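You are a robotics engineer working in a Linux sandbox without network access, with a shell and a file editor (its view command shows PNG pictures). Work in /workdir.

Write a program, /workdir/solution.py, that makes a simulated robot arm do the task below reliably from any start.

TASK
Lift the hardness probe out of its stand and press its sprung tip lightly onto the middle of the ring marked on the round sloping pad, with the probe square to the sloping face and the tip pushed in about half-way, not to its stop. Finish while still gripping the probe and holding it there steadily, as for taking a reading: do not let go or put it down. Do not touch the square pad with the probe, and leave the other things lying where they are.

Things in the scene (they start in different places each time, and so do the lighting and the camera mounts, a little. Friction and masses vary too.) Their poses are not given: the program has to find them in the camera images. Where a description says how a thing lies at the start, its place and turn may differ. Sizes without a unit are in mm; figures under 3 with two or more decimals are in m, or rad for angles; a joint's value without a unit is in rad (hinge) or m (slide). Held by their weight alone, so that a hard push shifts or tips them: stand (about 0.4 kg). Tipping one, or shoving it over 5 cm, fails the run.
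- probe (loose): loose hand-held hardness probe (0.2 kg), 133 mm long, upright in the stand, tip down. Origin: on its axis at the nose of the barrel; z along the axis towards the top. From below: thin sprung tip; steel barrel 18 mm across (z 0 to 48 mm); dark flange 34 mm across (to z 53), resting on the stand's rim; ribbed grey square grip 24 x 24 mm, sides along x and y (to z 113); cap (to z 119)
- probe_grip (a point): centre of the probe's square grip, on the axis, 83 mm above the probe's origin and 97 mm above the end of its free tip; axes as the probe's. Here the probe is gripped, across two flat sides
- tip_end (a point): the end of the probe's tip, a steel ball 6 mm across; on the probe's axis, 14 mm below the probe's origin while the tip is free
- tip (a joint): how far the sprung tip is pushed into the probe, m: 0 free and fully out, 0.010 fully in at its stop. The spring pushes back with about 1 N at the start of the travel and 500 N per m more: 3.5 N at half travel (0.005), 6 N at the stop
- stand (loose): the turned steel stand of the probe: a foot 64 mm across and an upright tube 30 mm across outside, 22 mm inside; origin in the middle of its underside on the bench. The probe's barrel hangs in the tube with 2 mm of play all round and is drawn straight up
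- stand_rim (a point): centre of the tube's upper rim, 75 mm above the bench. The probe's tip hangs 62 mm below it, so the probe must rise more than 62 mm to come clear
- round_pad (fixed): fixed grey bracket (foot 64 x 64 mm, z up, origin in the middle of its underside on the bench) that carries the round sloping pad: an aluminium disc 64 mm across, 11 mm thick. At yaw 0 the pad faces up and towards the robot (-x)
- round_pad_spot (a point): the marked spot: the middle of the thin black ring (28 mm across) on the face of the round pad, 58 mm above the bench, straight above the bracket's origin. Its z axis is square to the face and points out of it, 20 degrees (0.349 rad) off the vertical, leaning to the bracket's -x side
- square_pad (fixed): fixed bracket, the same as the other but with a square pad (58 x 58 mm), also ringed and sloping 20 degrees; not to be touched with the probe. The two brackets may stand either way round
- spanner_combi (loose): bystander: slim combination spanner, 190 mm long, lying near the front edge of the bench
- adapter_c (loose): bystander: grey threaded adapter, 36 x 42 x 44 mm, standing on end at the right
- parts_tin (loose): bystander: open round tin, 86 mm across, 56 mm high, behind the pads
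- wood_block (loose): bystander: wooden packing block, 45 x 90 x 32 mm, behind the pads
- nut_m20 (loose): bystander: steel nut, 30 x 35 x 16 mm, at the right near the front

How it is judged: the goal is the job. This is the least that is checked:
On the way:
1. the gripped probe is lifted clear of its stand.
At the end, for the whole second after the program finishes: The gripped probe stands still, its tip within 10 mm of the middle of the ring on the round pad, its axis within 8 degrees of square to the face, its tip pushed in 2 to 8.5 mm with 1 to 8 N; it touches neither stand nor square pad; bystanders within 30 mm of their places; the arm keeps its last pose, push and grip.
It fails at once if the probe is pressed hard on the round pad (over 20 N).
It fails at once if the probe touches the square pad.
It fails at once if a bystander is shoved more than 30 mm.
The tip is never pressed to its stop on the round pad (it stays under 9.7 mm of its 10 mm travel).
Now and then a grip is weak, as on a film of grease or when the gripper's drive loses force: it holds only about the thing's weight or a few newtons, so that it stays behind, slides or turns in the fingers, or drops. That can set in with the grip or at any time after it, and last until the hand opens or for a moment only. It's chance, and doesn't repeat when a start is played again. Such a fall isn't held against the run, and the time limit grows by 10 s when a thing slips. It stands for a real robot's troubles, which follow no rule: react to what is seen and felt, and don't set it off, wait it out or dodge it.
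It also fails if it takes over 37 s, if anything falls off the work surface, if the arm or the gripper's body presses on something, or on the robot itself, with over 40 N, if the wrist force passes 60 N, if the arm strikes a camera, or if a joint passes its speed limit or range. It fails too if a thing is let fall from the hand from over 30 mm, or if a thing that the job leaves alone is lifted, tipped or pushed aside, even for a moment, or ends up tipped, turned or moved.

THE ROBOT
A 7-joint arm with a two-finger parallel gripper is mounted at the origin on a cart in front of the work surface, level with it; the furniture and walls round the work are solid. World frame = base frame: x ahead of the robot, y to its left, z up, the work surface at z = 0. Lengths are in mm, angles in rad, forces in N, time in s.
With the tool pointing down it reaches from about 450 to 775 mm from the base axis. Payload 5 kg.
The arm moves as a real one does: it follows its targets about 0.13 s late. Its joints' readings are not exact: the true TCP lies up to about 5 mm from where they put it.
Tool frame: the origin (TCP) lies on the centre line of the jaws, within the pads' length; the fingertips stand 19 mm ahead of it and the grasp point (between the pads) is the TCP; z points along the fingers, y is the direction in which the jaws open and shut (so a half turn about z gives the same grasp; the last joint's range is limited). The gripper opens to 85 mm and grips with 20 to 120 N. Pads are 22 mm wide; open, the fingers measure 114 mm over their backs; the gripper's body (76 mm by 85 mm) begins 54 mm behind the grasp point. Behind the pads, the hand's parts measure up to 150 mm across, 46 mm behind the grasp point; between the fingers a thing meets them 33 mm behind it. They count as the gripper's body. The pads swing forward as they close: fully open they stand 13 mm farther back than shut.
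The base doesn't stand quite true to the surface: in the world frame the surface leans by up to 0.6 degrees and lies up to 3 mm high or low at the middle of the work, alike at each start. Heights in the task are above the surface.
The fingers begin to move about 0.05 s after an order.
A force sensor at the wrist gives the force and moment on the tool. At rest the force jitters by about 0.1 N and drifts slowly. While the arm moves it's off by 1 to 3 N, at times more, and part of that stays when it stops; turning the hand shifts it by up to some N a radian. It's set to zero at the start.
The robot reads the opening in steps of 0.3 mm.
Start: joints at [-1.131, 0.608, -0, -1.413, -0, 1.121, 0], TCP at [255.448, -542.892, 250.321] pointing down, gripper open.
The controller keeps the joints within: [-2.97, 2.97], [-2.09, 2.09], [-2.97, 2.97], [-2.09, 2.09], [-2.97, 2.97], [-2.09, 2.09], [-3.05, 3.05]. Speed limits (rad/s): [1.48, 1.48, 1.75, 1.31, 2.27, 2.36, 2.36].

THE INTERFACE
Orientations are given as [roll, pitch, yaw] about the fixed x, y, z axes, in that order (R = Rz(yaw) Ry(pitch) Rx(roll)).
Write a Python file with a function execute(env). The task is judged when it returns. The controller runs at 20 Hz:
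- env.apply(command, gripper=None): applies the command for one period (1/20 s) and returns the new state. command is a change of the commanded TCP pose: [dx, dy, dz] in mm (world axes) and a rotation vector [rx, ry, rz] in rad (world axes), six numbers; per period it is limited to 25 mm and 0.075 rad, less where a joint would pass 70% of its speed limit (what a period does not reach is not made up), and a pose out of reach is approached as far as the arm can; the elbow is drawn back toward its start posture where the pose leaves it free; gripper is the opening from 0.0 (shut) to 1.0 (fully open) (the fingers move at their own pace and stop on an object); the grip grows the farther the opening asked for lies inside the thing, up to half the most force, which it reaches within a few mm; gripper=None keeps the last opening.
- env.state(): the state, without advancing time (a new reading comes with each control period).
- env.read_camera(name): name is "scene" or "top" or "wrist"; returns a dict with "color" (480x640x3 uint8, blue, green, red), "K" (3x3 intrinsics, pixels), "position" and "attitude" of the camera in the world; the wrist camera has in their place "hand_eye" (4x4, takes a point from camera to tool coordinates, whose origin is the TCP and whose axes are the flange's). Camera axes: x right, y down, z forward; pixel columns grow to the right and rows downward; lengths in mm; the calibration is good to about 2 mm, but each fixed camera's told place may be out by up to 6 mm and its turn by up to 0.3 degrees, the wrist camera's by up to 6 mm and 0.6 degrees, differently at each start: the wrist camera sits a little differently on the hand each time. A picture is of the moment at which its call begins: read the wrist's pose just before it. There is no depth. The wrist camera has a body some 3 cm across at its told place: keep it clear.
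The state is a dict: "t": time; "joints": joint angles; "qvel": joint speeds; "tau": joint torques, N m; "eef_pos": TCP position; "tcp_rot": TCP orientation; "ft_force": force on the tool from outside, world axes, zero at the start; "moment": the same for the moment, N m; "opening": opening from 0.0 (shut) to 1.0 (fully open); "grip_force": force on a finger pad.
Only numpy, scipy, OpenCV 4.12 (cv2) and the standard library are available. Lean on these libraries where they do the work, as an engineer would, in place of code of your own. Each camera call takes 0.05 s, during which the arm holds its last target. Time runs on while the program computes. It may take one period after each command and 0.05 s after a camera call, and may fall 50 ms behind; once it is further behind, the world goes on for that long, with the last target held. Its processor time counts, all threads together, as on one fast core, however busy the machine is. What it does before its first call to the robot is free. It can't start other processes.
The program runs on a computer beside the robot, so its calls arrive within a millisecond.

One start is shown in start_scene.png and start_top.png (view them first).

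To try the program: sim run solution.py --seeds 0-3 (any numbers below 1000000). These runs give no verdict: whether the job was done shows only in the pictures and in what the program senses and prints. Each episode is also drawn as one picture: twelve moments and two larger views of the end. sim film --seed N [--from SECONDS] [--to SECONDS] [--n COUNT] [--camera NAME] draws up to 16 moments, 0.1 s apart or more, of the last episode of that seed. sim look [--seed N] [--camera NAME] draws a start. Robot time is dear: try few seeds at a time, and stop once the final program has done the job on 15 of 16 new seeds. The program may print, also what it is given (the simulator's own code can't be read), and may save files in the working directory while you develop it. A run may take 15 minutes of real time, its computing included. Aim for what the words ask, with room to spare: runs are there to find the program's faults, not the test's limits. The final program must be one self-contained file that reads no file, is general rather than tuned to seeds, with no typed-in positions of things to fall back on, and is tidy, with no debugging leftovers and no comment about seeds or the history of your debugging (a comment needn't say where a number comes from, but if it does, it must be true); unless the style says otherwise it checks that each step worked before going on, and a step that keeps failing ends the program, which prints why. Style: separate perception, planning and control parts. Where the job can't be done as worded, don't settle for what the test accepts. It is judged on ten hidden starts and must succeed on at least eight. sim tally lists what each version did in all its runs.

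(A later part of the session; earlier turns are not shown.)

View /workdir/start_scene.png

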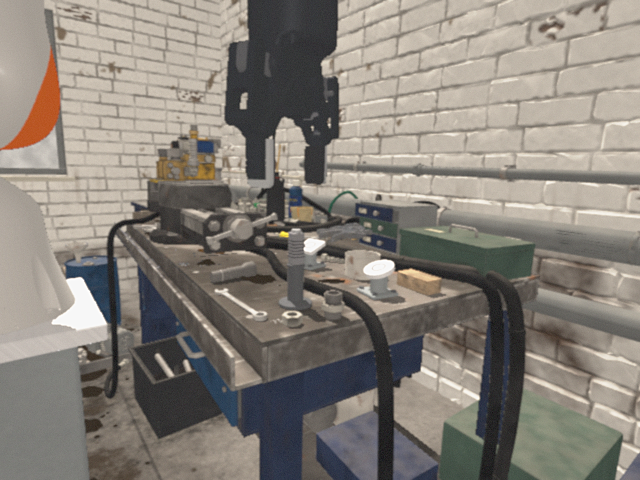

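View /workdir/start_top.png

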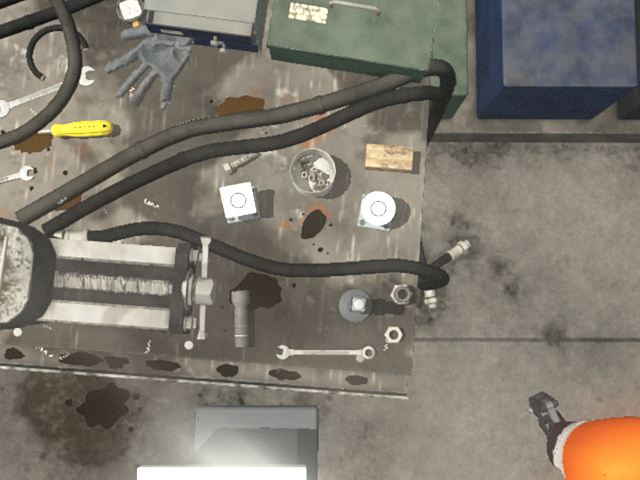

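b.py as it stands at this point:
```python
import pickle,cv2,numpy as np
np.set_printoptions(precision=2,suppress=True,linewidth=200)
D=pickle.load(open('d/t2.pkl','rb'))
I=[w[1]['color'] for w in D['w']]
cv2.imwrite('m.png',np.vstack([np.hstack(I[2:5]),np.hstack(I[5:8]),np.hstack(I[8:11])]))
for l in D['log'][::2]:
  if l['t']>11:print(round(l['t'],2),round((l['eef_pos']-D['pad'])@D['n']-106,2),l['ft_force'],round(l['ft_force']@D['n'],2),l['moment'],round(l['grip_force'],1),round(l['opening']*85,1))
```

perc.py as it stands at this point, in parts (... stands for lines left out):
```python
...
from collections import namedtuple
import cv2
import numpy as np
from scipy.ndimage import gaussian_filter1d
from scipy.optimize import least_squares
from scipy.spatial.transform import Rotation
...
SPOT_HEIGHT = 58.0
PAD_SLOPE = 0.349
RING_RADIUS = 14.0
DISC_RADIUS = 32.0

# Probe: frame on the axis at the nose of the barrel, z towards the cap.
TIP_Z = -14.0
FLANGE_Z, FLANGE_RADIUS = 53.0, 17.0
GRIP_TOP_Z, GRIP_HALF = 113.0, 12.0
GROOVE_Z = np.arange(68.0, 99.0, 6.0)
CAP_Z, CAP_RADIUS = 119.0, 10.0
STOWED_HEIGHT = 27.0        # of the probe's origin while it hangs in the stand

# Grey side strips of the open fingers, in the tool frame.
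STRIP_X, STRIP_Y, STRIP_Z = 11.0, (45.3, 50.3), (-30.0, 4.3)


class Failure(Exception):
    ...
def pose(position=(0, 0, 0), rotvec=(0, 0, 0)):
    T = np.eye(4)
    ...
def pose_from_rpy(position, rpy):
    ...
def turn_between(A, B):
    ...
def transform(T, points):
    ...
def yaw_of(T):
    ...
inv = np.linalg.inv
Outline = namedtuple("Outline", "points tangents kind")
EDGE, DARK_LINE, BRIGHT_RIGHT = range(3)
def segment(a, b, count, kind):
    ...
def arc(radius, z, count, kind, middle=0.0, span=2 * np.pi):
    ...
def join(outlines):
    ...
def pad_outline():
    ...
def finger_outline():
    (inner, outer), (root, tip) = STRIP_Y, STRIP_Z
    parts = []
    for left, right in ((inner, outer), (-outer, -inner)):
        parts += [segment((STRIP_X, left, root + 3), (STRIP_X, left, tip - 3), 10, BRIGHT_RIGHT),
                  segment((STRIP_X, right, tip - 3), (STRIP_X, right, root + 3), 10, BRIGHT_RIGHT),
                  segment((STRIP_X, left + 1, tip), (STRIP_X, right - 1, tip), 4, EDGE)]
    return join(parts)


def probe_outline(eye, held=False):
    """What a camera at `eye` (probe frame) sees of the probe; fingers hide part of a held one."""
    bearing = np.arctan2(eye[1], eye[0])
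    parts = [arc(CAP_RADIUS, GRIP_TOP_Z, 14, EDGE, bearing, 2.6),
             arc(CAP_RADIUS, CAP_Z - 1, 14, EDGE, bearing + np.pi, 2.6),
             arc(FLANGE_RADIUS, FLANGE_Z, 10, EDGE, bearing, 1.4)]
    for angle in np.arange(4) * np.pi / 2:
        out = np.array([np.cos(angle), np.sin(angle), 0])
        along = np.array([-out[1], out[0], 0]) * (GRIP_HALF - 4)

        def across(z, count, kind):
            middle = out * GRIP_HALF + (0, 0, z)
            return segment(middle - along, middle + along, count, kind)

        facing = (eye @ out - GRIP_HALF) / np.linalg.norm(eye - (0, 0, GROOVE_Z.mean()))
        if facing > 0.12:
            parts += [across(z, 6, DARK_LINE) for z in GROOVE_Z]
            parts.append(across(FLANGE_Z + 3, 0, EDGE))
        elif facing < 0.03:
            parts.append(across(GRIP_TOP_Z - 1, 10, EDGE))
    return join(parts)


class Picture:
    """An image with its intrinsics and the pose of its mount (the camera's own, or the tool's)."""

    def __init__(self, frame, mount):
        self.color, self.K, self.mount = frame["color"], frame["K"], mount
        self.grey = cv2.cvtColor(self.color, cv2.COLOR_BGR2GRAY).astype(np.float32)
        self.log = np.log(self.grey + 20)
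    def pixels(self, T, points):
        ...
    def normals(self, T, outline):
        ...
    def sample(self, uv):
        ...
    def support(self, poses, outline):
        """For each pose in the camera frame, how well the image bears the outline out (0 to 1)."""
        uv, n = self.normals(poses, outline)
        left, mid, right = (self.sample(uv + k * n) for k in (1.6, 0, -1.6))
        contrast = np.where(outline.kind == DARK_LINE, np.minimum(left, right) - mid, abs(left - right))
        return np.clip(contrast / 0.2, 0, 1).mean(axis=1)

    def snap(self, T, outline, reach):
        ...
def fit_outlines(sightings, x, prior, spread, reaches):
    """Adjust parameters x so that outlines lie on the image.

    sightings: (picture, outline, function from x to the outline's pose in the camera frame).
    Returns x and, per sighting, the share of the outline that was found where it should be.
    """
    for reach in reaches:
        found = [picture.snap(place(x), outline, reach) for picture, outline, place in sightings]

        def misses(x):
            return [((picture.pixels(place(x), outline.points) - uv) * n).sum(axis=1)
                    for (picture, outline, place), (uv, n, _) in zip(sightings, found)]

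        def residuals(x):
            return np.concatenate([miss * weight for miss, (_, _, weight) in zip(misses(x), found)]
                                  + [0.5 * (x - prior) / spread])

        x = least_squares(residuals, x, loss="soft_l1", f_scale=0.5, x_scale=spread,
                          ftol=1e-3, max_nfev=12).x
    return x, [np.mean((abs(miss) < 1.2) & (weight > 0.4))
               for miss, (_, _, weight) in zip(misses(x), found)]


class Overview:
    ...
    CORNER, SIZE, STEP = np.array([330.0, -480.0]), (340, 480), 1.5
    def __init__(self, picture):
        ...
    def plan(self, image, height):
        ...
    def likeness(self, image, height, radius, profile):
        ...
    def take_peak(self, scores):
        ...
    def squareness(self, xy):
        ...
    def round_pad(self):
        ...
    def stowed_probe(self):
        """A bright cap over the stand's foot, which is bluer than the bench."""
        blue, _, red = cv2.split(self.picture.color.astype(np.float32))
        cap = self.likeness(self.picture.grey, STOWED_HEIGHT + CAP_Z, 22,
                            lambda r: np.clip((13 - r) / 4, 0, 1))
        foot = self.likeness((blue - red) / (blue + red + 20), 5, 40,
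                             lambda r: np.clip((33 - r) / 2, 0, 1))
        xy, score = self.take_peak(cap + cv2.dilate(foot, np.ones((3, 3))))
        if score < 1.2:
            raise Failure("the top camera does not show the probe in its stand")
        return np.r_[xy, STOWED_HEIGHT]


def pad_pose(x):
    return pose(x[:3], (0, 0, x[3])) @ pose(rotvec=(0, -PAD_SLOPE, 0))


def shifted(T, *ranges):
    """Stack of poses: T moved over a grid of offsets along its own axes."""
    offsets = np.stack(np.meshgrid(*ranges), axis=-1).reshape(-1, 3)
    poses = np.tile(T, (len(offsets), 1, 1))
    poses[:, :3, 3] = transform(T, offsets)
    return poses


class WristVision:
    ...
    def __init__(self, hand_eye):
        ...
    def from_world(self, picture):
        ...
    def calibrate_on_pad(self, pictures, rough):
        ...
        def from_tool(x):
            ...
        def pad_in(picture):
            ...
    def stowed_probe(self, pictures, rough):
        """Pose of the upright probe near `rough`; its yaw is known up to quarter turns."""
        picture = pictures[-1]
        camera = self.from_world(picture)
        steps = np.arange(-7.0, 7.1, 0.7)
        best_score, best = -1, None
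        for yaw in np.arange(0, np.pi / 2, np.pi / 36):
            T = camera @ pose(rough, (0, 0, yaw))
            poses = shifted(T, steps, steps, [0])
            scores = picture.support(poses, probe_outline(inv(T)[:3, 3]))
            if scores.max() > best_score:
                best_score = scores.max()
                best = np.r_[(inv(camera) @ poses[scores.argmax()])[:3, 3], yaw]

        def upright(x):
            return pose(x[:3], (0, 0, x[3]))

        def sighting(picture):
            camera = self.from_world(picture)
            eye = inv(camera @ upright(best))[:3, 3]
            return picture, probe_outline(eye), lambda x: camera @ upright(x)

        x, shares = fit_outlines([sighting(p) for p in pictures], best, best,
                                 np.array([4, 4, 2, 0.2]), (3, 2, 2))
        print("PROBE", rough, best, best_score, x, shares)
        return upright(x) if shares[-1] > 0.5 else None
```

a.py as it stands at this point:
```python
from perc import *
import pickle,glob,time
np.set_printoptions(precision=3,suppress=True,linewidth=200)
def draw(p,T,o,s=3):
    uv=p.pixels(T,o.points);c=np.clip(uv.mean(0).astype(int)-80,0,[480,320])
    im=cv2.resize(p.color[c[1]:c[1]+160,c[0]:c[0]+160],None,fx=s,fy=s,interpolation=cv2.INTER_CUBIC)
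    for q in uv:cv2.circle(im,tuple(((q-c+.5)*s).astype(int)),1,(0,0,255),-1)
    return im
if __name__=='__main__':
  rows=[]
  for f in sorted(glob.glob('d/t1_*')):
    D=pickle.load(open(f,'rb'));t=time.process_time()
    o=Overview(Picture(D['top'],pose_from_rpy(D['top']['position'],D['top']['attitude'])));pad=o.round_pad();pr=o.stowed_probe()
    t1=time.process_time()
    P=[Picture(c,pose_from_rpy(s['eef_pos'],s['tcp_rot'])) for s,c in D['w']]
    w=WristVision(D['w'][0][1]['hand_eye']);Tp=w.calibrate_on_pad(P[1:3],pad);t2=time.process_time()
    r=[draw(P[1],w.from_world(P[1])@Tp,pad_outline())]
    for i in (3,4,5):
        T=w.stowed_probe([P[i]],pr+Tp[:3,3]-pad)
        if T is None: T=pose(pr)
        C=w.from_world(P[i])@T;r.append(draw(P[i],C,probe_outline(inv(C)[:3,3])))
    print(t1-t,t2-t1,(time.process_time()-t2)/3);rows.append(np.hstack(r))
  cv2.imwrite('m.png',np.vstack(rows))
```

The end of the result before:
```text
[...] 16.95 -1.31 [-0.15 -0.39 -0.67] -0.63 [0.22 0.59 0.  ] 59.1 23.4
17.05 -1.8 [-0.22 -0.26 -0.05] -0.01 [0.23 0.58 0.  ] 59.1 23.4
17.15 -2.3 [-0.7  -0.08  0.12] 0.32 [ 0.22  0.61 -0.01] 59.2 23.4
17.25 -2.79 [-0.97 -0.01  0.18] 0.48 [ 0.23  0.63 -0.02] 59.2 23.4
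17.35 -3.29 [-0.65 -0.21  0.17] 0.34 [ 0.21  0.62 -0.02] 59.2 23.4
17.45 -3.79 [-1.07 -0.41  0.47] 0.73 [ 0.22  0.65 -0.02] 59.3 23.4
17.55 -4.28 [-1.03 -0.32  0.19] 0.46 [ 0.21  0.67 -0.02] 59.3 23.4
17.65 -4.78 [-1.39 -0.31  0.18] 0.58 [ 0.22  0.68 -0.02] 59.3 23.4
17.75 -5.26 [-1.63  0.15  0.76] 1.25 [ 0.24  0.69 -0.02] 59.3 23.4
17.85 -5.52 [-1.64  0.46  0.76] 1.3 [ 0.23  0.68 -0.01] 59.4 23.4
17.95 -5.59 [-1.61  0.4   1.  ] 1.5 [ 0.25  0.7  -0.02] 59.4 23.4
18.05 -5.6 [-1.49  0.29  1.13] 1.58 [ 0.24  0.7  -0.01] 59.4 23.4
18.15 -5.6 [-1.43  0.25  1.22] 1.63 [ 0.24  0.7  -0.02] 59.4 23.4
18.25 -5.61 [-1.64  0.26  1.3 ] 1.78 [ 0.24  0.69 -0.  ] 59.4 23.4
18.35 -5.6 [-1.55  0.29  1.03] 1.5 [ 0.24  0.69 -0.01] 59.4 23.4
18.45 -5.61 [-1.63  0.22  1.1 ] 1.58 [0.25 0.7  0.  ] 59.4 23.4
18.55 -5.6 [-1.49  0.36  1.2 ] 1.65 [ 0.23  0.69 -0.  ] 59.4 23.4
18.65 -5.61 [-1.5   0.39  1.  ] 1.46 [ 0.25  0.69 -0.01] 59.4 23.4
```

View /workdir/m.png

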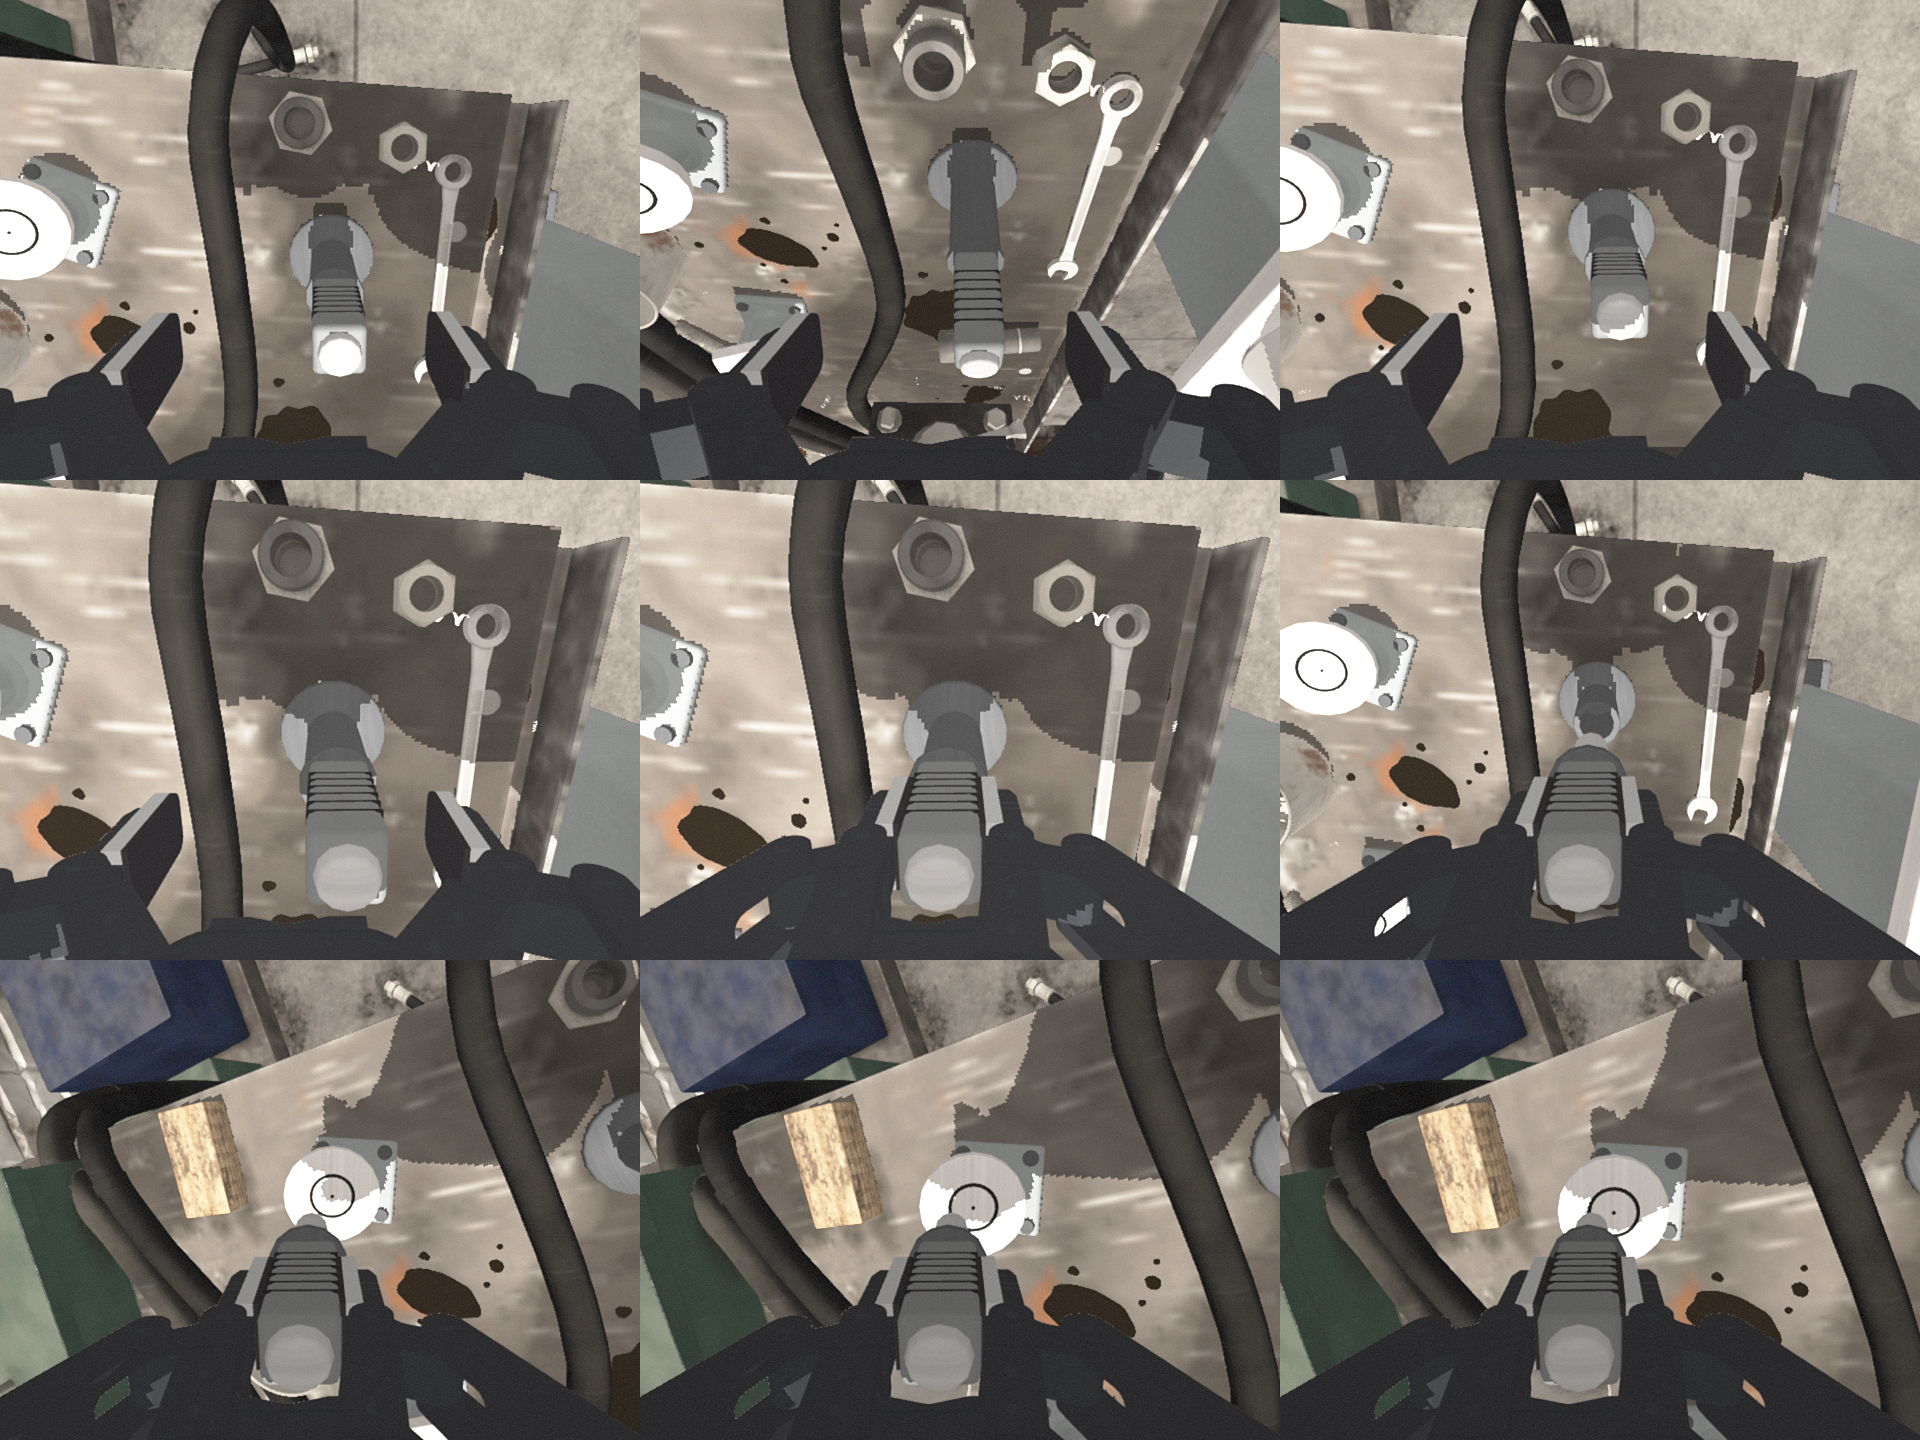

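```bash
cd /workdir; python3 - <<'E'
s=open('perc.py').read()
old=s[s.index("        def residuals(x):"):s.index("    return x, [np.mean")]
new='''        def residuals(x):
            miss = np.concatenate([m * weight for m, (_, _, weight) in zip(misses(x), found)])
            return np.r_[np.arcsinh(2 * miss) / 2, (x - prior) / spread]     # outliers count less

        x = least_squares(residuals, x, x_scale=spread, ftol=1e-3, max_nfev=12).x
'''
s=s.replace(old,new)
s=s.replace(""", 10, BRIGHT_RIGHT),
                  segment((STRIP_X, left + 1, tip), (STRIP_X, right - 1, tip), 4, EDGE)]""",", 4, BRIGHT_RIGHT)]").replace("10, BRIGHT_RIGHT","4, BRIGHT_RIGHT")
open('perc.py','w').write(s)
E
cat > b.py <<'E'
from perc import *
from a import draw
import pickle
from scipy.signal import find_peaks
D=pickle.load(open('d/t2.pkl','rb'))
P=[Picture(c,pose_from_rpy(s['eef_pos'],s['tcp_rot'])) for s,c in D['w']]
w=WristVision(D['w'][0][1]['hand_eye']);Tp=w.calibrate_on_pad(P[0:2],[647,-277,58])
O=[]
def rect(p,T,x0):
    ys,zs=np.meshgrid(np.arange(-20,20,.125),np.arange(-10,130,.125))
    uv=p.pixels(T,np.c_[x0+0*ys.ravel(),ys.ravel(),zs.ravel()]).reshape(*ys.shape,2).astype(np.float32)
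    o=cv2.remap(p.color,uv,None,cv2.INTER_CUBIC)
    print(find_peaks(-o[:,120:200].mean((1,2)),prominence=10)[0]/8-10)
    for y in (-12,12):cv2.line(o,((y+20)*8,0),((y+20)*8,1200),(0,255,0))
    for z in range(0,130,10):cv2.line(o,(0,(z+10)*8),(100,(z+10)*8),(0,255,0));cv2.putText(o,str(z),(0,(z+10)*8),0,.6,(0,255,0))
    return o
# triangulate groove 3 and 4 mid
parts=join([segment((12,-8,z),(12,8,z),6,DARK_LINE) for z in GROOVE_Z]+[segment((-6,y,112),(6,y,112),8,EDGE) for y in (-12,12)])
x0=np.array([452,-243.4,24,-np.pi/2])
S=[(P[i],parts,(lambda x,i=i:w.from_world(P[i])@pose(x[:3],(0,0,x[3])))) for i in (2,3,4,5)]
x,sh=fit_outlines(S,x0,x0,np.array([4,4,4,.1]),(2,2,2,2));print(x,sh)
for p,_,f in S:O.append(rect(p,f(x),12))
O.append(rect(P[3],S[1][2](x),0))
Th=inv(P[6].mount)@pose(x[:3],(0,0,x[3]));print(Th);Th[1,3]=0
O.append(rect(P[8],inv(w.hand_eye)@Th,12))
cv2.imwrite('m.png',np.hstack(O))
E
python3 b.py
```

View /workdir/m.png

```text
CAL [ 646.771 -276.814   60.328   -0.374   -3.485   -5.353    0.958   -0.003    0.003    0.004] [np.float64(0.925), np.float64(0.9666666666666667), np.float64(0.9375), np.float64(0.9375)]
[ 451.566 -244.012   23.131   -1.567] [np.float64(0.8846153846153846), np.float64(0.7884615384615384), np.float64(0.7692307692307693), np.float64(0.6346153846153846)]
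[ 74.375  80.625  86.25   92.375  98.25  104.5   124.5  ]
[ 73.875  79.875  86.     92.     98.    104.125 120.5  ]
[ 74.125  80.5    86.375  92.375  98.25  104.125]
[ 73.75  79.75  85.75  91.75  97.75 103.75]
[ 64.25   70.75   77.25   83.625  90.     96.625 114.25 ]
[[ 1.    -0.004 -0.    -1.865]
 [-0.004 -1.     0.    13.889]
 [-0.    -0.    -1.    97.025]
 [ 0.     0.     0.     1.   ]]
[ 44.75   73.75   79.875  85.875  91.875  97.875 103.875]
```

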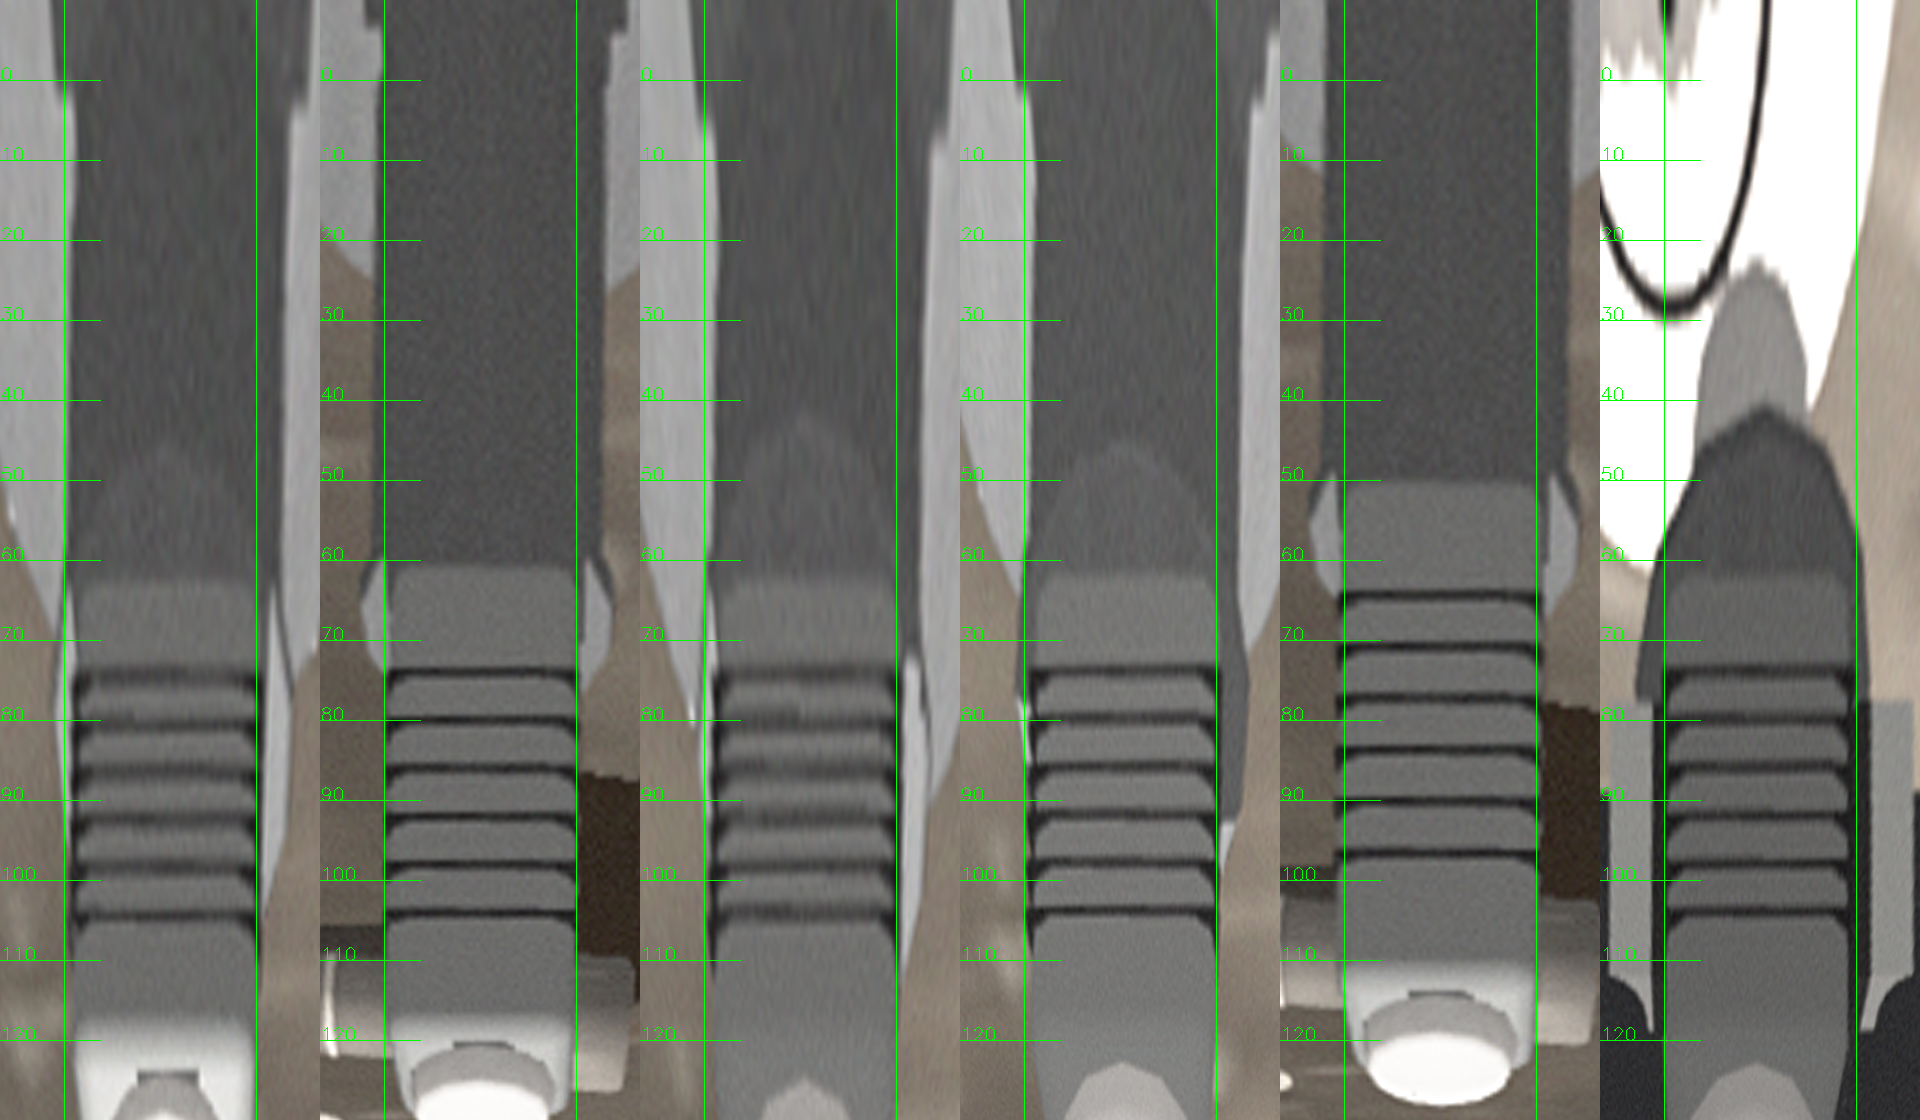

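```bash
cd /workdir; cat > b.py <<'E'
from perc import *
from a import draw
import pickle
D=pickle.load(open('d/t2.pkl','rb'))
P=[Picture(c,pose_from_rpy(s['eef_pos'],s['tcp_rot'])) for s,c in D['w']]
w=WristVision(D['w'][0][1]['hand_eye']);Tp=w.calibrate_on_pad(P[0:2],[647,-277,58])
parts=join([segment((12,-8,z),(12,8,z),6,DARK_LINE) for z in GROOVE_Z]+[segment((-6,y,111),(6,y,111),8,EDGE) for y in (-12,12)])
x0=np.array([451.6,-244,29.1,-np.pi/2])
S=[(P[i],parts,(lambda x,i=i:w.from_world(P[i])@pose(x[:3],(0,0,x[3])))) for i in (2,3,4,5)]
x,sh=fit_outlines(S,x0,x0,np.array([4,4,4,.1]),(2,2,2,2));print(x,sh)
O=[]
Th=inv(P[6].mount)@pose(x[:3],(0,0,x[3]));print(Th);Th[1,3]=0
for p,T in [(p,f(x)) for p,_,f in S]+[(P[8],inv(w.hand_eye)@Th)]:
    o=join([probe_outline(inv(T)[:3,3]),arc(17,48,10,EDGE,0,1.4),arc(9,0,10,EDGE,0,2.6),segment((12,-8,55),(12,8,55),6,EDGE)])
    uv=p.pixels(T,o.points);c=(uv.max(0)+uv.min(0))//2-[45,105];c=c.astype(int);s=4.4
    im=cv2.resize(p.color[c[1]:c[1]+210,c[0]:c[0]+90],None,fx=s,fy=s,interpolation=cv2.INTER_CUBIC)
    for q in uv:cv2.circle(im,tuple(((q-c+.5)*s).astype(int)),1,(0,0,255),-1)
    O.append(im)
cv2.imwrite('m.png',np.hstack(O))
E
python3 b.py
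```

View /workdir/m.png

```text
CAL [ 646.771 -276.814   60.328   -0.374   -3.485   -5.353    0.958   -0.003    0.003    0.004] [np.float64(0.925), np.float64(0.9666666666666667), np.float64(0.9375), np.float64(0.9375)]
[ 451.88  -243.96    29.037   -1.565] [np.float64(1.0), np.float64(0.9423076923076923), np.float64(0.9038461538461539), np.float64(1.0)]
[[ 1.    -0.006 -0.    -1.917]
 [-0.006 -1.     0.    13.575]
 [-0.    -0.    -1.    91.118]
 [ 0.     0.     0.     1.   ]]
```

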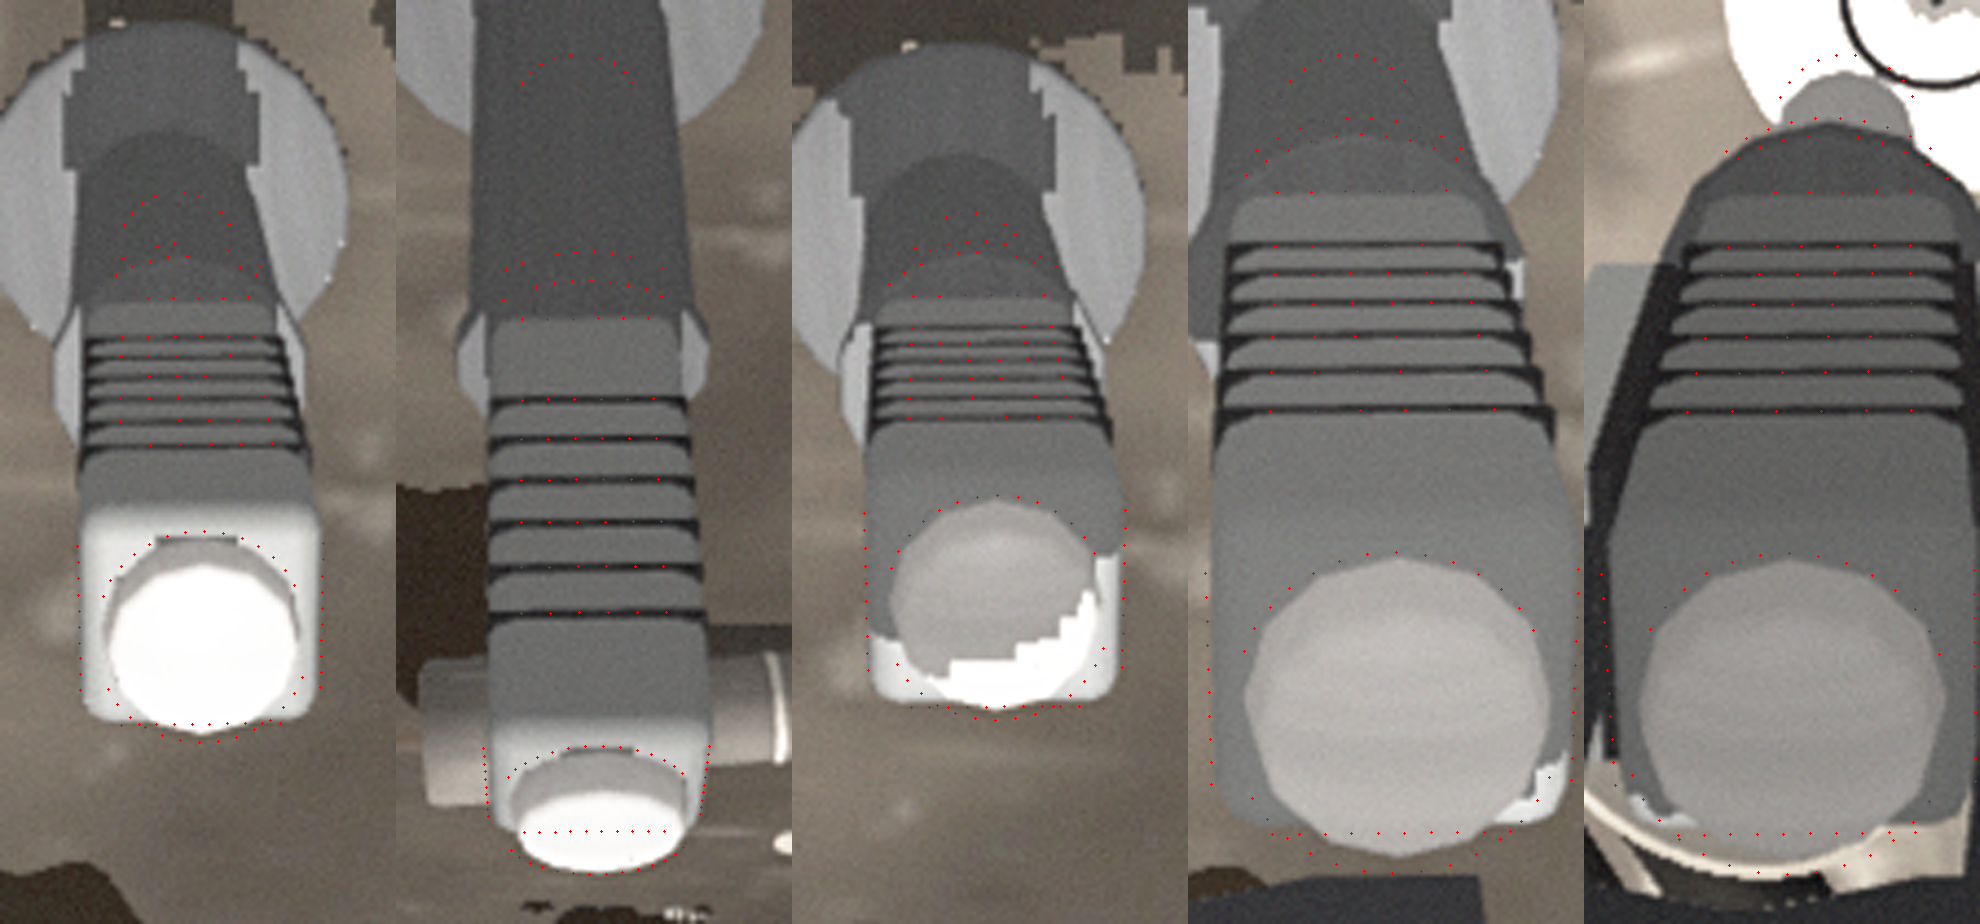

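```bash
cd /workdir; python3 - <<'E'
s=open('perc.py').read()
a=s.index("FLANGE_Z, FLANGE_RADIUS");b=s.index("STOWED_HEIGHT = ")
s=s[:a]+'''NOSE_Z, NOSE_RADIUS = 8.0, 8.8          # where the barrel starts to taper
FLANGE_Z, FLANGE_RADIUS = (48.0, 53.0), 16.6
GRIP_Z, GRIP_HALF = (55.3, 111.0), 12.0   # ends of the flat sides
GROOVE_Z = np.arange(68.0, 99.0, 6.0)
CAP_Z, CAP_RADIUS = (113.0, 119.0), (9.6, 8.8)
'''+s[b:]
s=s.replace("STOWED_HEIGHT + CAP_Z,","STOWED_HEIGHT + CAP_Z[1],")
a=s.index("def probe_outline");b=s.index("class Picture")
s=s[:a]+'''def probe_outline(eye, stowed):
    """What a camera at `eye` (probe frame, above the cap) sees of the probe."""
    bearing = np.arctan2(eye[1], eye[0])
    parts = [arc(CAP_RADIUS[0], CAP_Z[0], 18, EDGE, bearing, 2.8),
             arc(CAP_RADIUS[1], CAP_Z[1], 18, EDGE, bearing + np.pi, 2.8),
             arc(FLANGE_RADIUS, FLANGE_Z[stowed], 10, EDGE, bearing, 1.4)]
    if not stowed:
        parts.append(arc(NOSE_RADIUS, NOSE_Z, 8, EDGE, bearing, 1.8))
    for out in np.array([(1, 0, 0), (0, 1, 0), (-1, 0, 0), (0, -1, 0)]):
        along = np.cross((0, 0, 1), out) * (GRIP_HALF - 4)
        facing = (eye @ out - GRIP_HALF) / np.linalg.norm(eye - (0, 0, GROOVE_Z.mean()))
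        if facing > 0.14:
            lines = [(GRIP_HALF, z, 5, DARK_LINE) for z in GROOVE_Z] + [(GRIP_HALF, GRIP_Z[0], 5, EDGE)]
        else:
            lines = [(GRIP_HALF - 0.3, GRIP_Z[1], 12, EDGE)] * int(facing < 0.03)
        for offset, z, count, kind in lines:
            middle = out * offset + (0, 0, z)
            parts.append(segment(middle - along, middle + along, count, kind))
    return join(parts)


'''+s[b:]
a=s.index("        left, mid, right = (self.sample");b=s.index("    def snap")
s=s[:a]+'''        t = n[..., ::-1] * (1, -1)
        left, right, ahead, behind = (self.sample(uv + 1.6 * d) for d in (n, -n, t, -t))
        contrast = np.where(outline.kind == DARK_LINE,
                            np.minimum(left, right) - self.sample(uv), abs(left - right))
        return np.clip((contrast - 1.5 * abs(ahead - behind)) / 0.12, 0, 1).mean(axis=1)

'''+s[b:]
s=s.replace("probe_outline(inv(T)[:3, 3])","probe_outline(inv(T)[:3, 3], stowed=True)").replace("probe_outline(eye)","probe_outline(eye, stowed=True)")
s=s.replace("np.array([4, 4, 2, 0.2])","np.array([3, 3, 1, 0.1])").replace("np.arange(-7.0, 7.1, 0.7)","np.arange(-6.0, 6.1, 0.6)")
s=s.replace("def shifted(",'''def held_pose(x):
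    """Probe in the tool frame from (x, y, probe z at the TCP, pivot between the pads, roll)."""
    return pose((x[0], x[1], 0), (x[4], x[3], 0)) @ pose((0, 0, x[2]), (np.pi, 0, 0))


def shifted(''')
s+='''
    def held_probe(self, picture, last):
        """Parameters of held_pose() for the probe between the fingers, or None if it is not there."""
        camera = inv(self.hand_eye)
        outline = probe_outline(inv(camera @ held_pose(last))[:3, 3], stowed=False)
        narrow = last[3] + np.zeros(1), np.arange(-2.0, 2.1, 0.5), np.arange(-8.0, 8.1)
        wide = np.arange(-0.4, 0.41, 0.04), np.arange(-6.0, 6.1), np.arange(-42.0, 12.1, 1.5)
        for pivots, sideways, lengthways in (narrow, wide):
            poses = np.concatenate([shifted(held_pose(np.r_[last[:3], pivot, last[4]]),
                                            sideways, [0], lengthways) for pivot in pivots])
            T = poses[picture.support(camera @ poses, outline).argmax()]
            pivot = np.arctan2(-T[0, 2], -T[2, 2])
            z = T[2, 3] / np.cos(pivot)
            start = np.r_[T[0, 3] - z * np.sin(pivot), last[1], z, pivot, last[4]]
            x, (share,) = fit_outlines([(picture, outline, lambda x: camera @ held_pose(x))], start,
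                                       start, np.array([3, 1, 3, 0.05, 0.005]), (3, 2, 2))
            print("HELD", start, x, share)
            if share > 0.62:
                return x
        return None
'''
open('perc.py','w').write(s)
E
sed -i 's/probe_outline(inv(C)\[:3,3\])/probe_outline(inv(C)[:3,3],True)/' a.py; OMP_NUM_THREADS=1 python3 a.py
cat > b.py <<'E'
from perc import *
from a import draw
import pickle,time
D=pickle.load(open('d/t2.pkl','rb'))
P=[Picture(c,pose_from_rpy(s['eef_pos'],s['tcp_rot'])) for s,c in D['w']]
w=WristVision(D['w'][0][1]['hand_eye']);Tp=w.calibrate_on_pad(P[0:2],[647,-277,58])
for i in (2,4,5):w.stowed_probe([P[i]],[450,-242,29])
for i in range(5,11):
    t=time.process_time();x=w.held_probe(P[i],np.array([0,0,92.,0,0]));print(time.process_time()-t)
    if x is not None:print(transform(inv(Tp)@P[i].mount@held_pose(x),np.array([0,0,TIP_Z])))
E
OMP_NUM_THREADS=1 python3 b.py
```

View /workdir/m.png

```text
CAL [ 627.904 -170.243   59.161    0.043    3.063   -4.041    0.107   -0.002   -0.001   -0.   ] [np.float64(0.9583333333333334), np.float64(0.9916666666666667), np.float64(0.9375), np.float64(1.0)]
PROBE [ 438.904 -231.743   28.161] [ 438.084 -231.523   28.161    0.524] 0.8822674 [ 438.489 -231.116   27.32     0.65 ] [np.float64(0.6714285714285714)]
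PROBE [ 438.904 -231.743   28.161] [ 438.518 -231.283   28.161    0.698] 0.57848454 [ 438.339 -230.902   26.9      0.651] [np.float64(0.8095238095238095)]
PROBE [ 438.904 -231.743   28.161] [ 438.479 -231.319   28.161    0.785] 0.54021114 [ 438.666 -231.208   29.006    0.675] [np.float64(0.6666666666666666)]
0.01343818500000002 0.04967573899999997 0.074218625
CAL [ 660.386 -275.081   59.007   -0.281   -0.772   -6.194   -0.643   -0.004   -0.009   -0.002] [np.float64(0.9833333333333333), np.float64(0.9583333333333334), np.float64(0.875), np.float64(0.875)]
PROBE [ 435.386 -192.581   28.007] [ 434.538 -194.278   28.007    0.785] 0.73715305 [ 434.086 -194.039   27.751    0.913] [np.float64(0.5285714285714286)]
PROBE [ 435.386 -192.581   28.007] [ 434.406 -195.479   28.007    1.047] 0.6373669 [ 434.864 -195.484   28.036    0.998] [np.float64(0.7333333333333333)]
PROBE [ 435.386 -192.581   28.007] [ 436.517 -194.105   28.007    0.96 ] 0.58095336 [ 435.839 -194.718   27.527    0.991] [np.float64(0.6857142857142857)]
0.011541715000000008 0.05002531899999996 0.07822095666666669
CAL [ 646.75  -276.814   60.282   -0.372   -3.496   -5.296    0.927   -0.003    0.003    0.004] [np.float64(0.975), np.float64(0.9333333333333333), np.float64(0.9375), np.float64(0.9375)]
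PROBE [ 453.25  -240.814   29.282] [ 452.372 -244.092   29.282    0.524] 0.6675961 [ 452.181 -243.775   28.424    0.401] [np.float64(0.6857142857142857)]
PROBE [ 453.25  -240.814   29.282] [ 452.05  -243.814   29.282    0.   ] 0.70750505 [ 451.987 -244.048   29.675    0.006] [np.float64(0.8461538461538461)]
PROBE [ 453.25  -240.814   29.282] [ 452.65  -243.214   29.282    0.   ] 0.77594763 [ 452.915 -243.364   29.894   -0.001] [np.float64(0.8632478632478633)]
0.010103723000000064 0.046732626999999916 0.08973179133333338
CAL [ 646.771 -276.814   60.328   -0.374   -3.485   -5.353    0.958   -0.003    0.003    0.004] [np.float64(0.925), np.float64(0.9666666666666667), np.float64(0.9375), np.float64(0.9375)]
PROBE [450, -242, 29] [ 451.8 -243.8   29.     0. ] 0.80679005 [ 451.847 -243.516   28.451    0.003] [np.float64(0.8376068376068376)]
PROBE [450, -242, 29] [ 452.4 -243.8   29.     0. ] 0.78524554 [ 451.947 -243.915   29.124    0.008] [np.float64(0.8803418803418803)]
PROBE [450, -242, 29] [ 451.8 -243.8   29.     0. ] 0.5263189 [ 451.881 -244.729   30.486    0.004] [np.float64(0.8290598290598291)]
HELD [-1.  0. 89. -0.  0.] [-0.993 -0.283 89.164 -0.007 -0.   ] 0.248
HELD [-6.321  0.    82.512 -0.32   0.   ] [-6.159  0.286 81.04  -0.336 -0.001] 0.224
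0.187198152
HELD [-2.  0. 91. -0.  0.] [-0.964  0.347 89.034 -0.008  0.001] 0.72
0.0068370919999999336
[-184.863  -35.831   21.294]
HELD [-2.  0. 91. -0.  0.] [-1.03   0.313 89.265 -0.003  0.   ] 0.816
0.006946451999999992
[-153.793  -36.181  106.382]
HELD [-1.5  0.  90.  -0.   0. ] [-0.823  0.376 88.853 -0.005  0.001] 0.824
0.006286012999999979
[12.638  3.829 34.059]
HELD [-2.  0. 91. -0.  0.] [-0.951  0.391 89.166 -0.003 -0.   ] 0.816
0.006216231999999988
[12.503  3.782  6.742]
HELD [-1.5  0.  90.  -0.   0. ] [-0.944  0.4   89.1   -0.004  0.   ] 0.84
0.005902842000000019
[12.626  3.916 -3.104]
```

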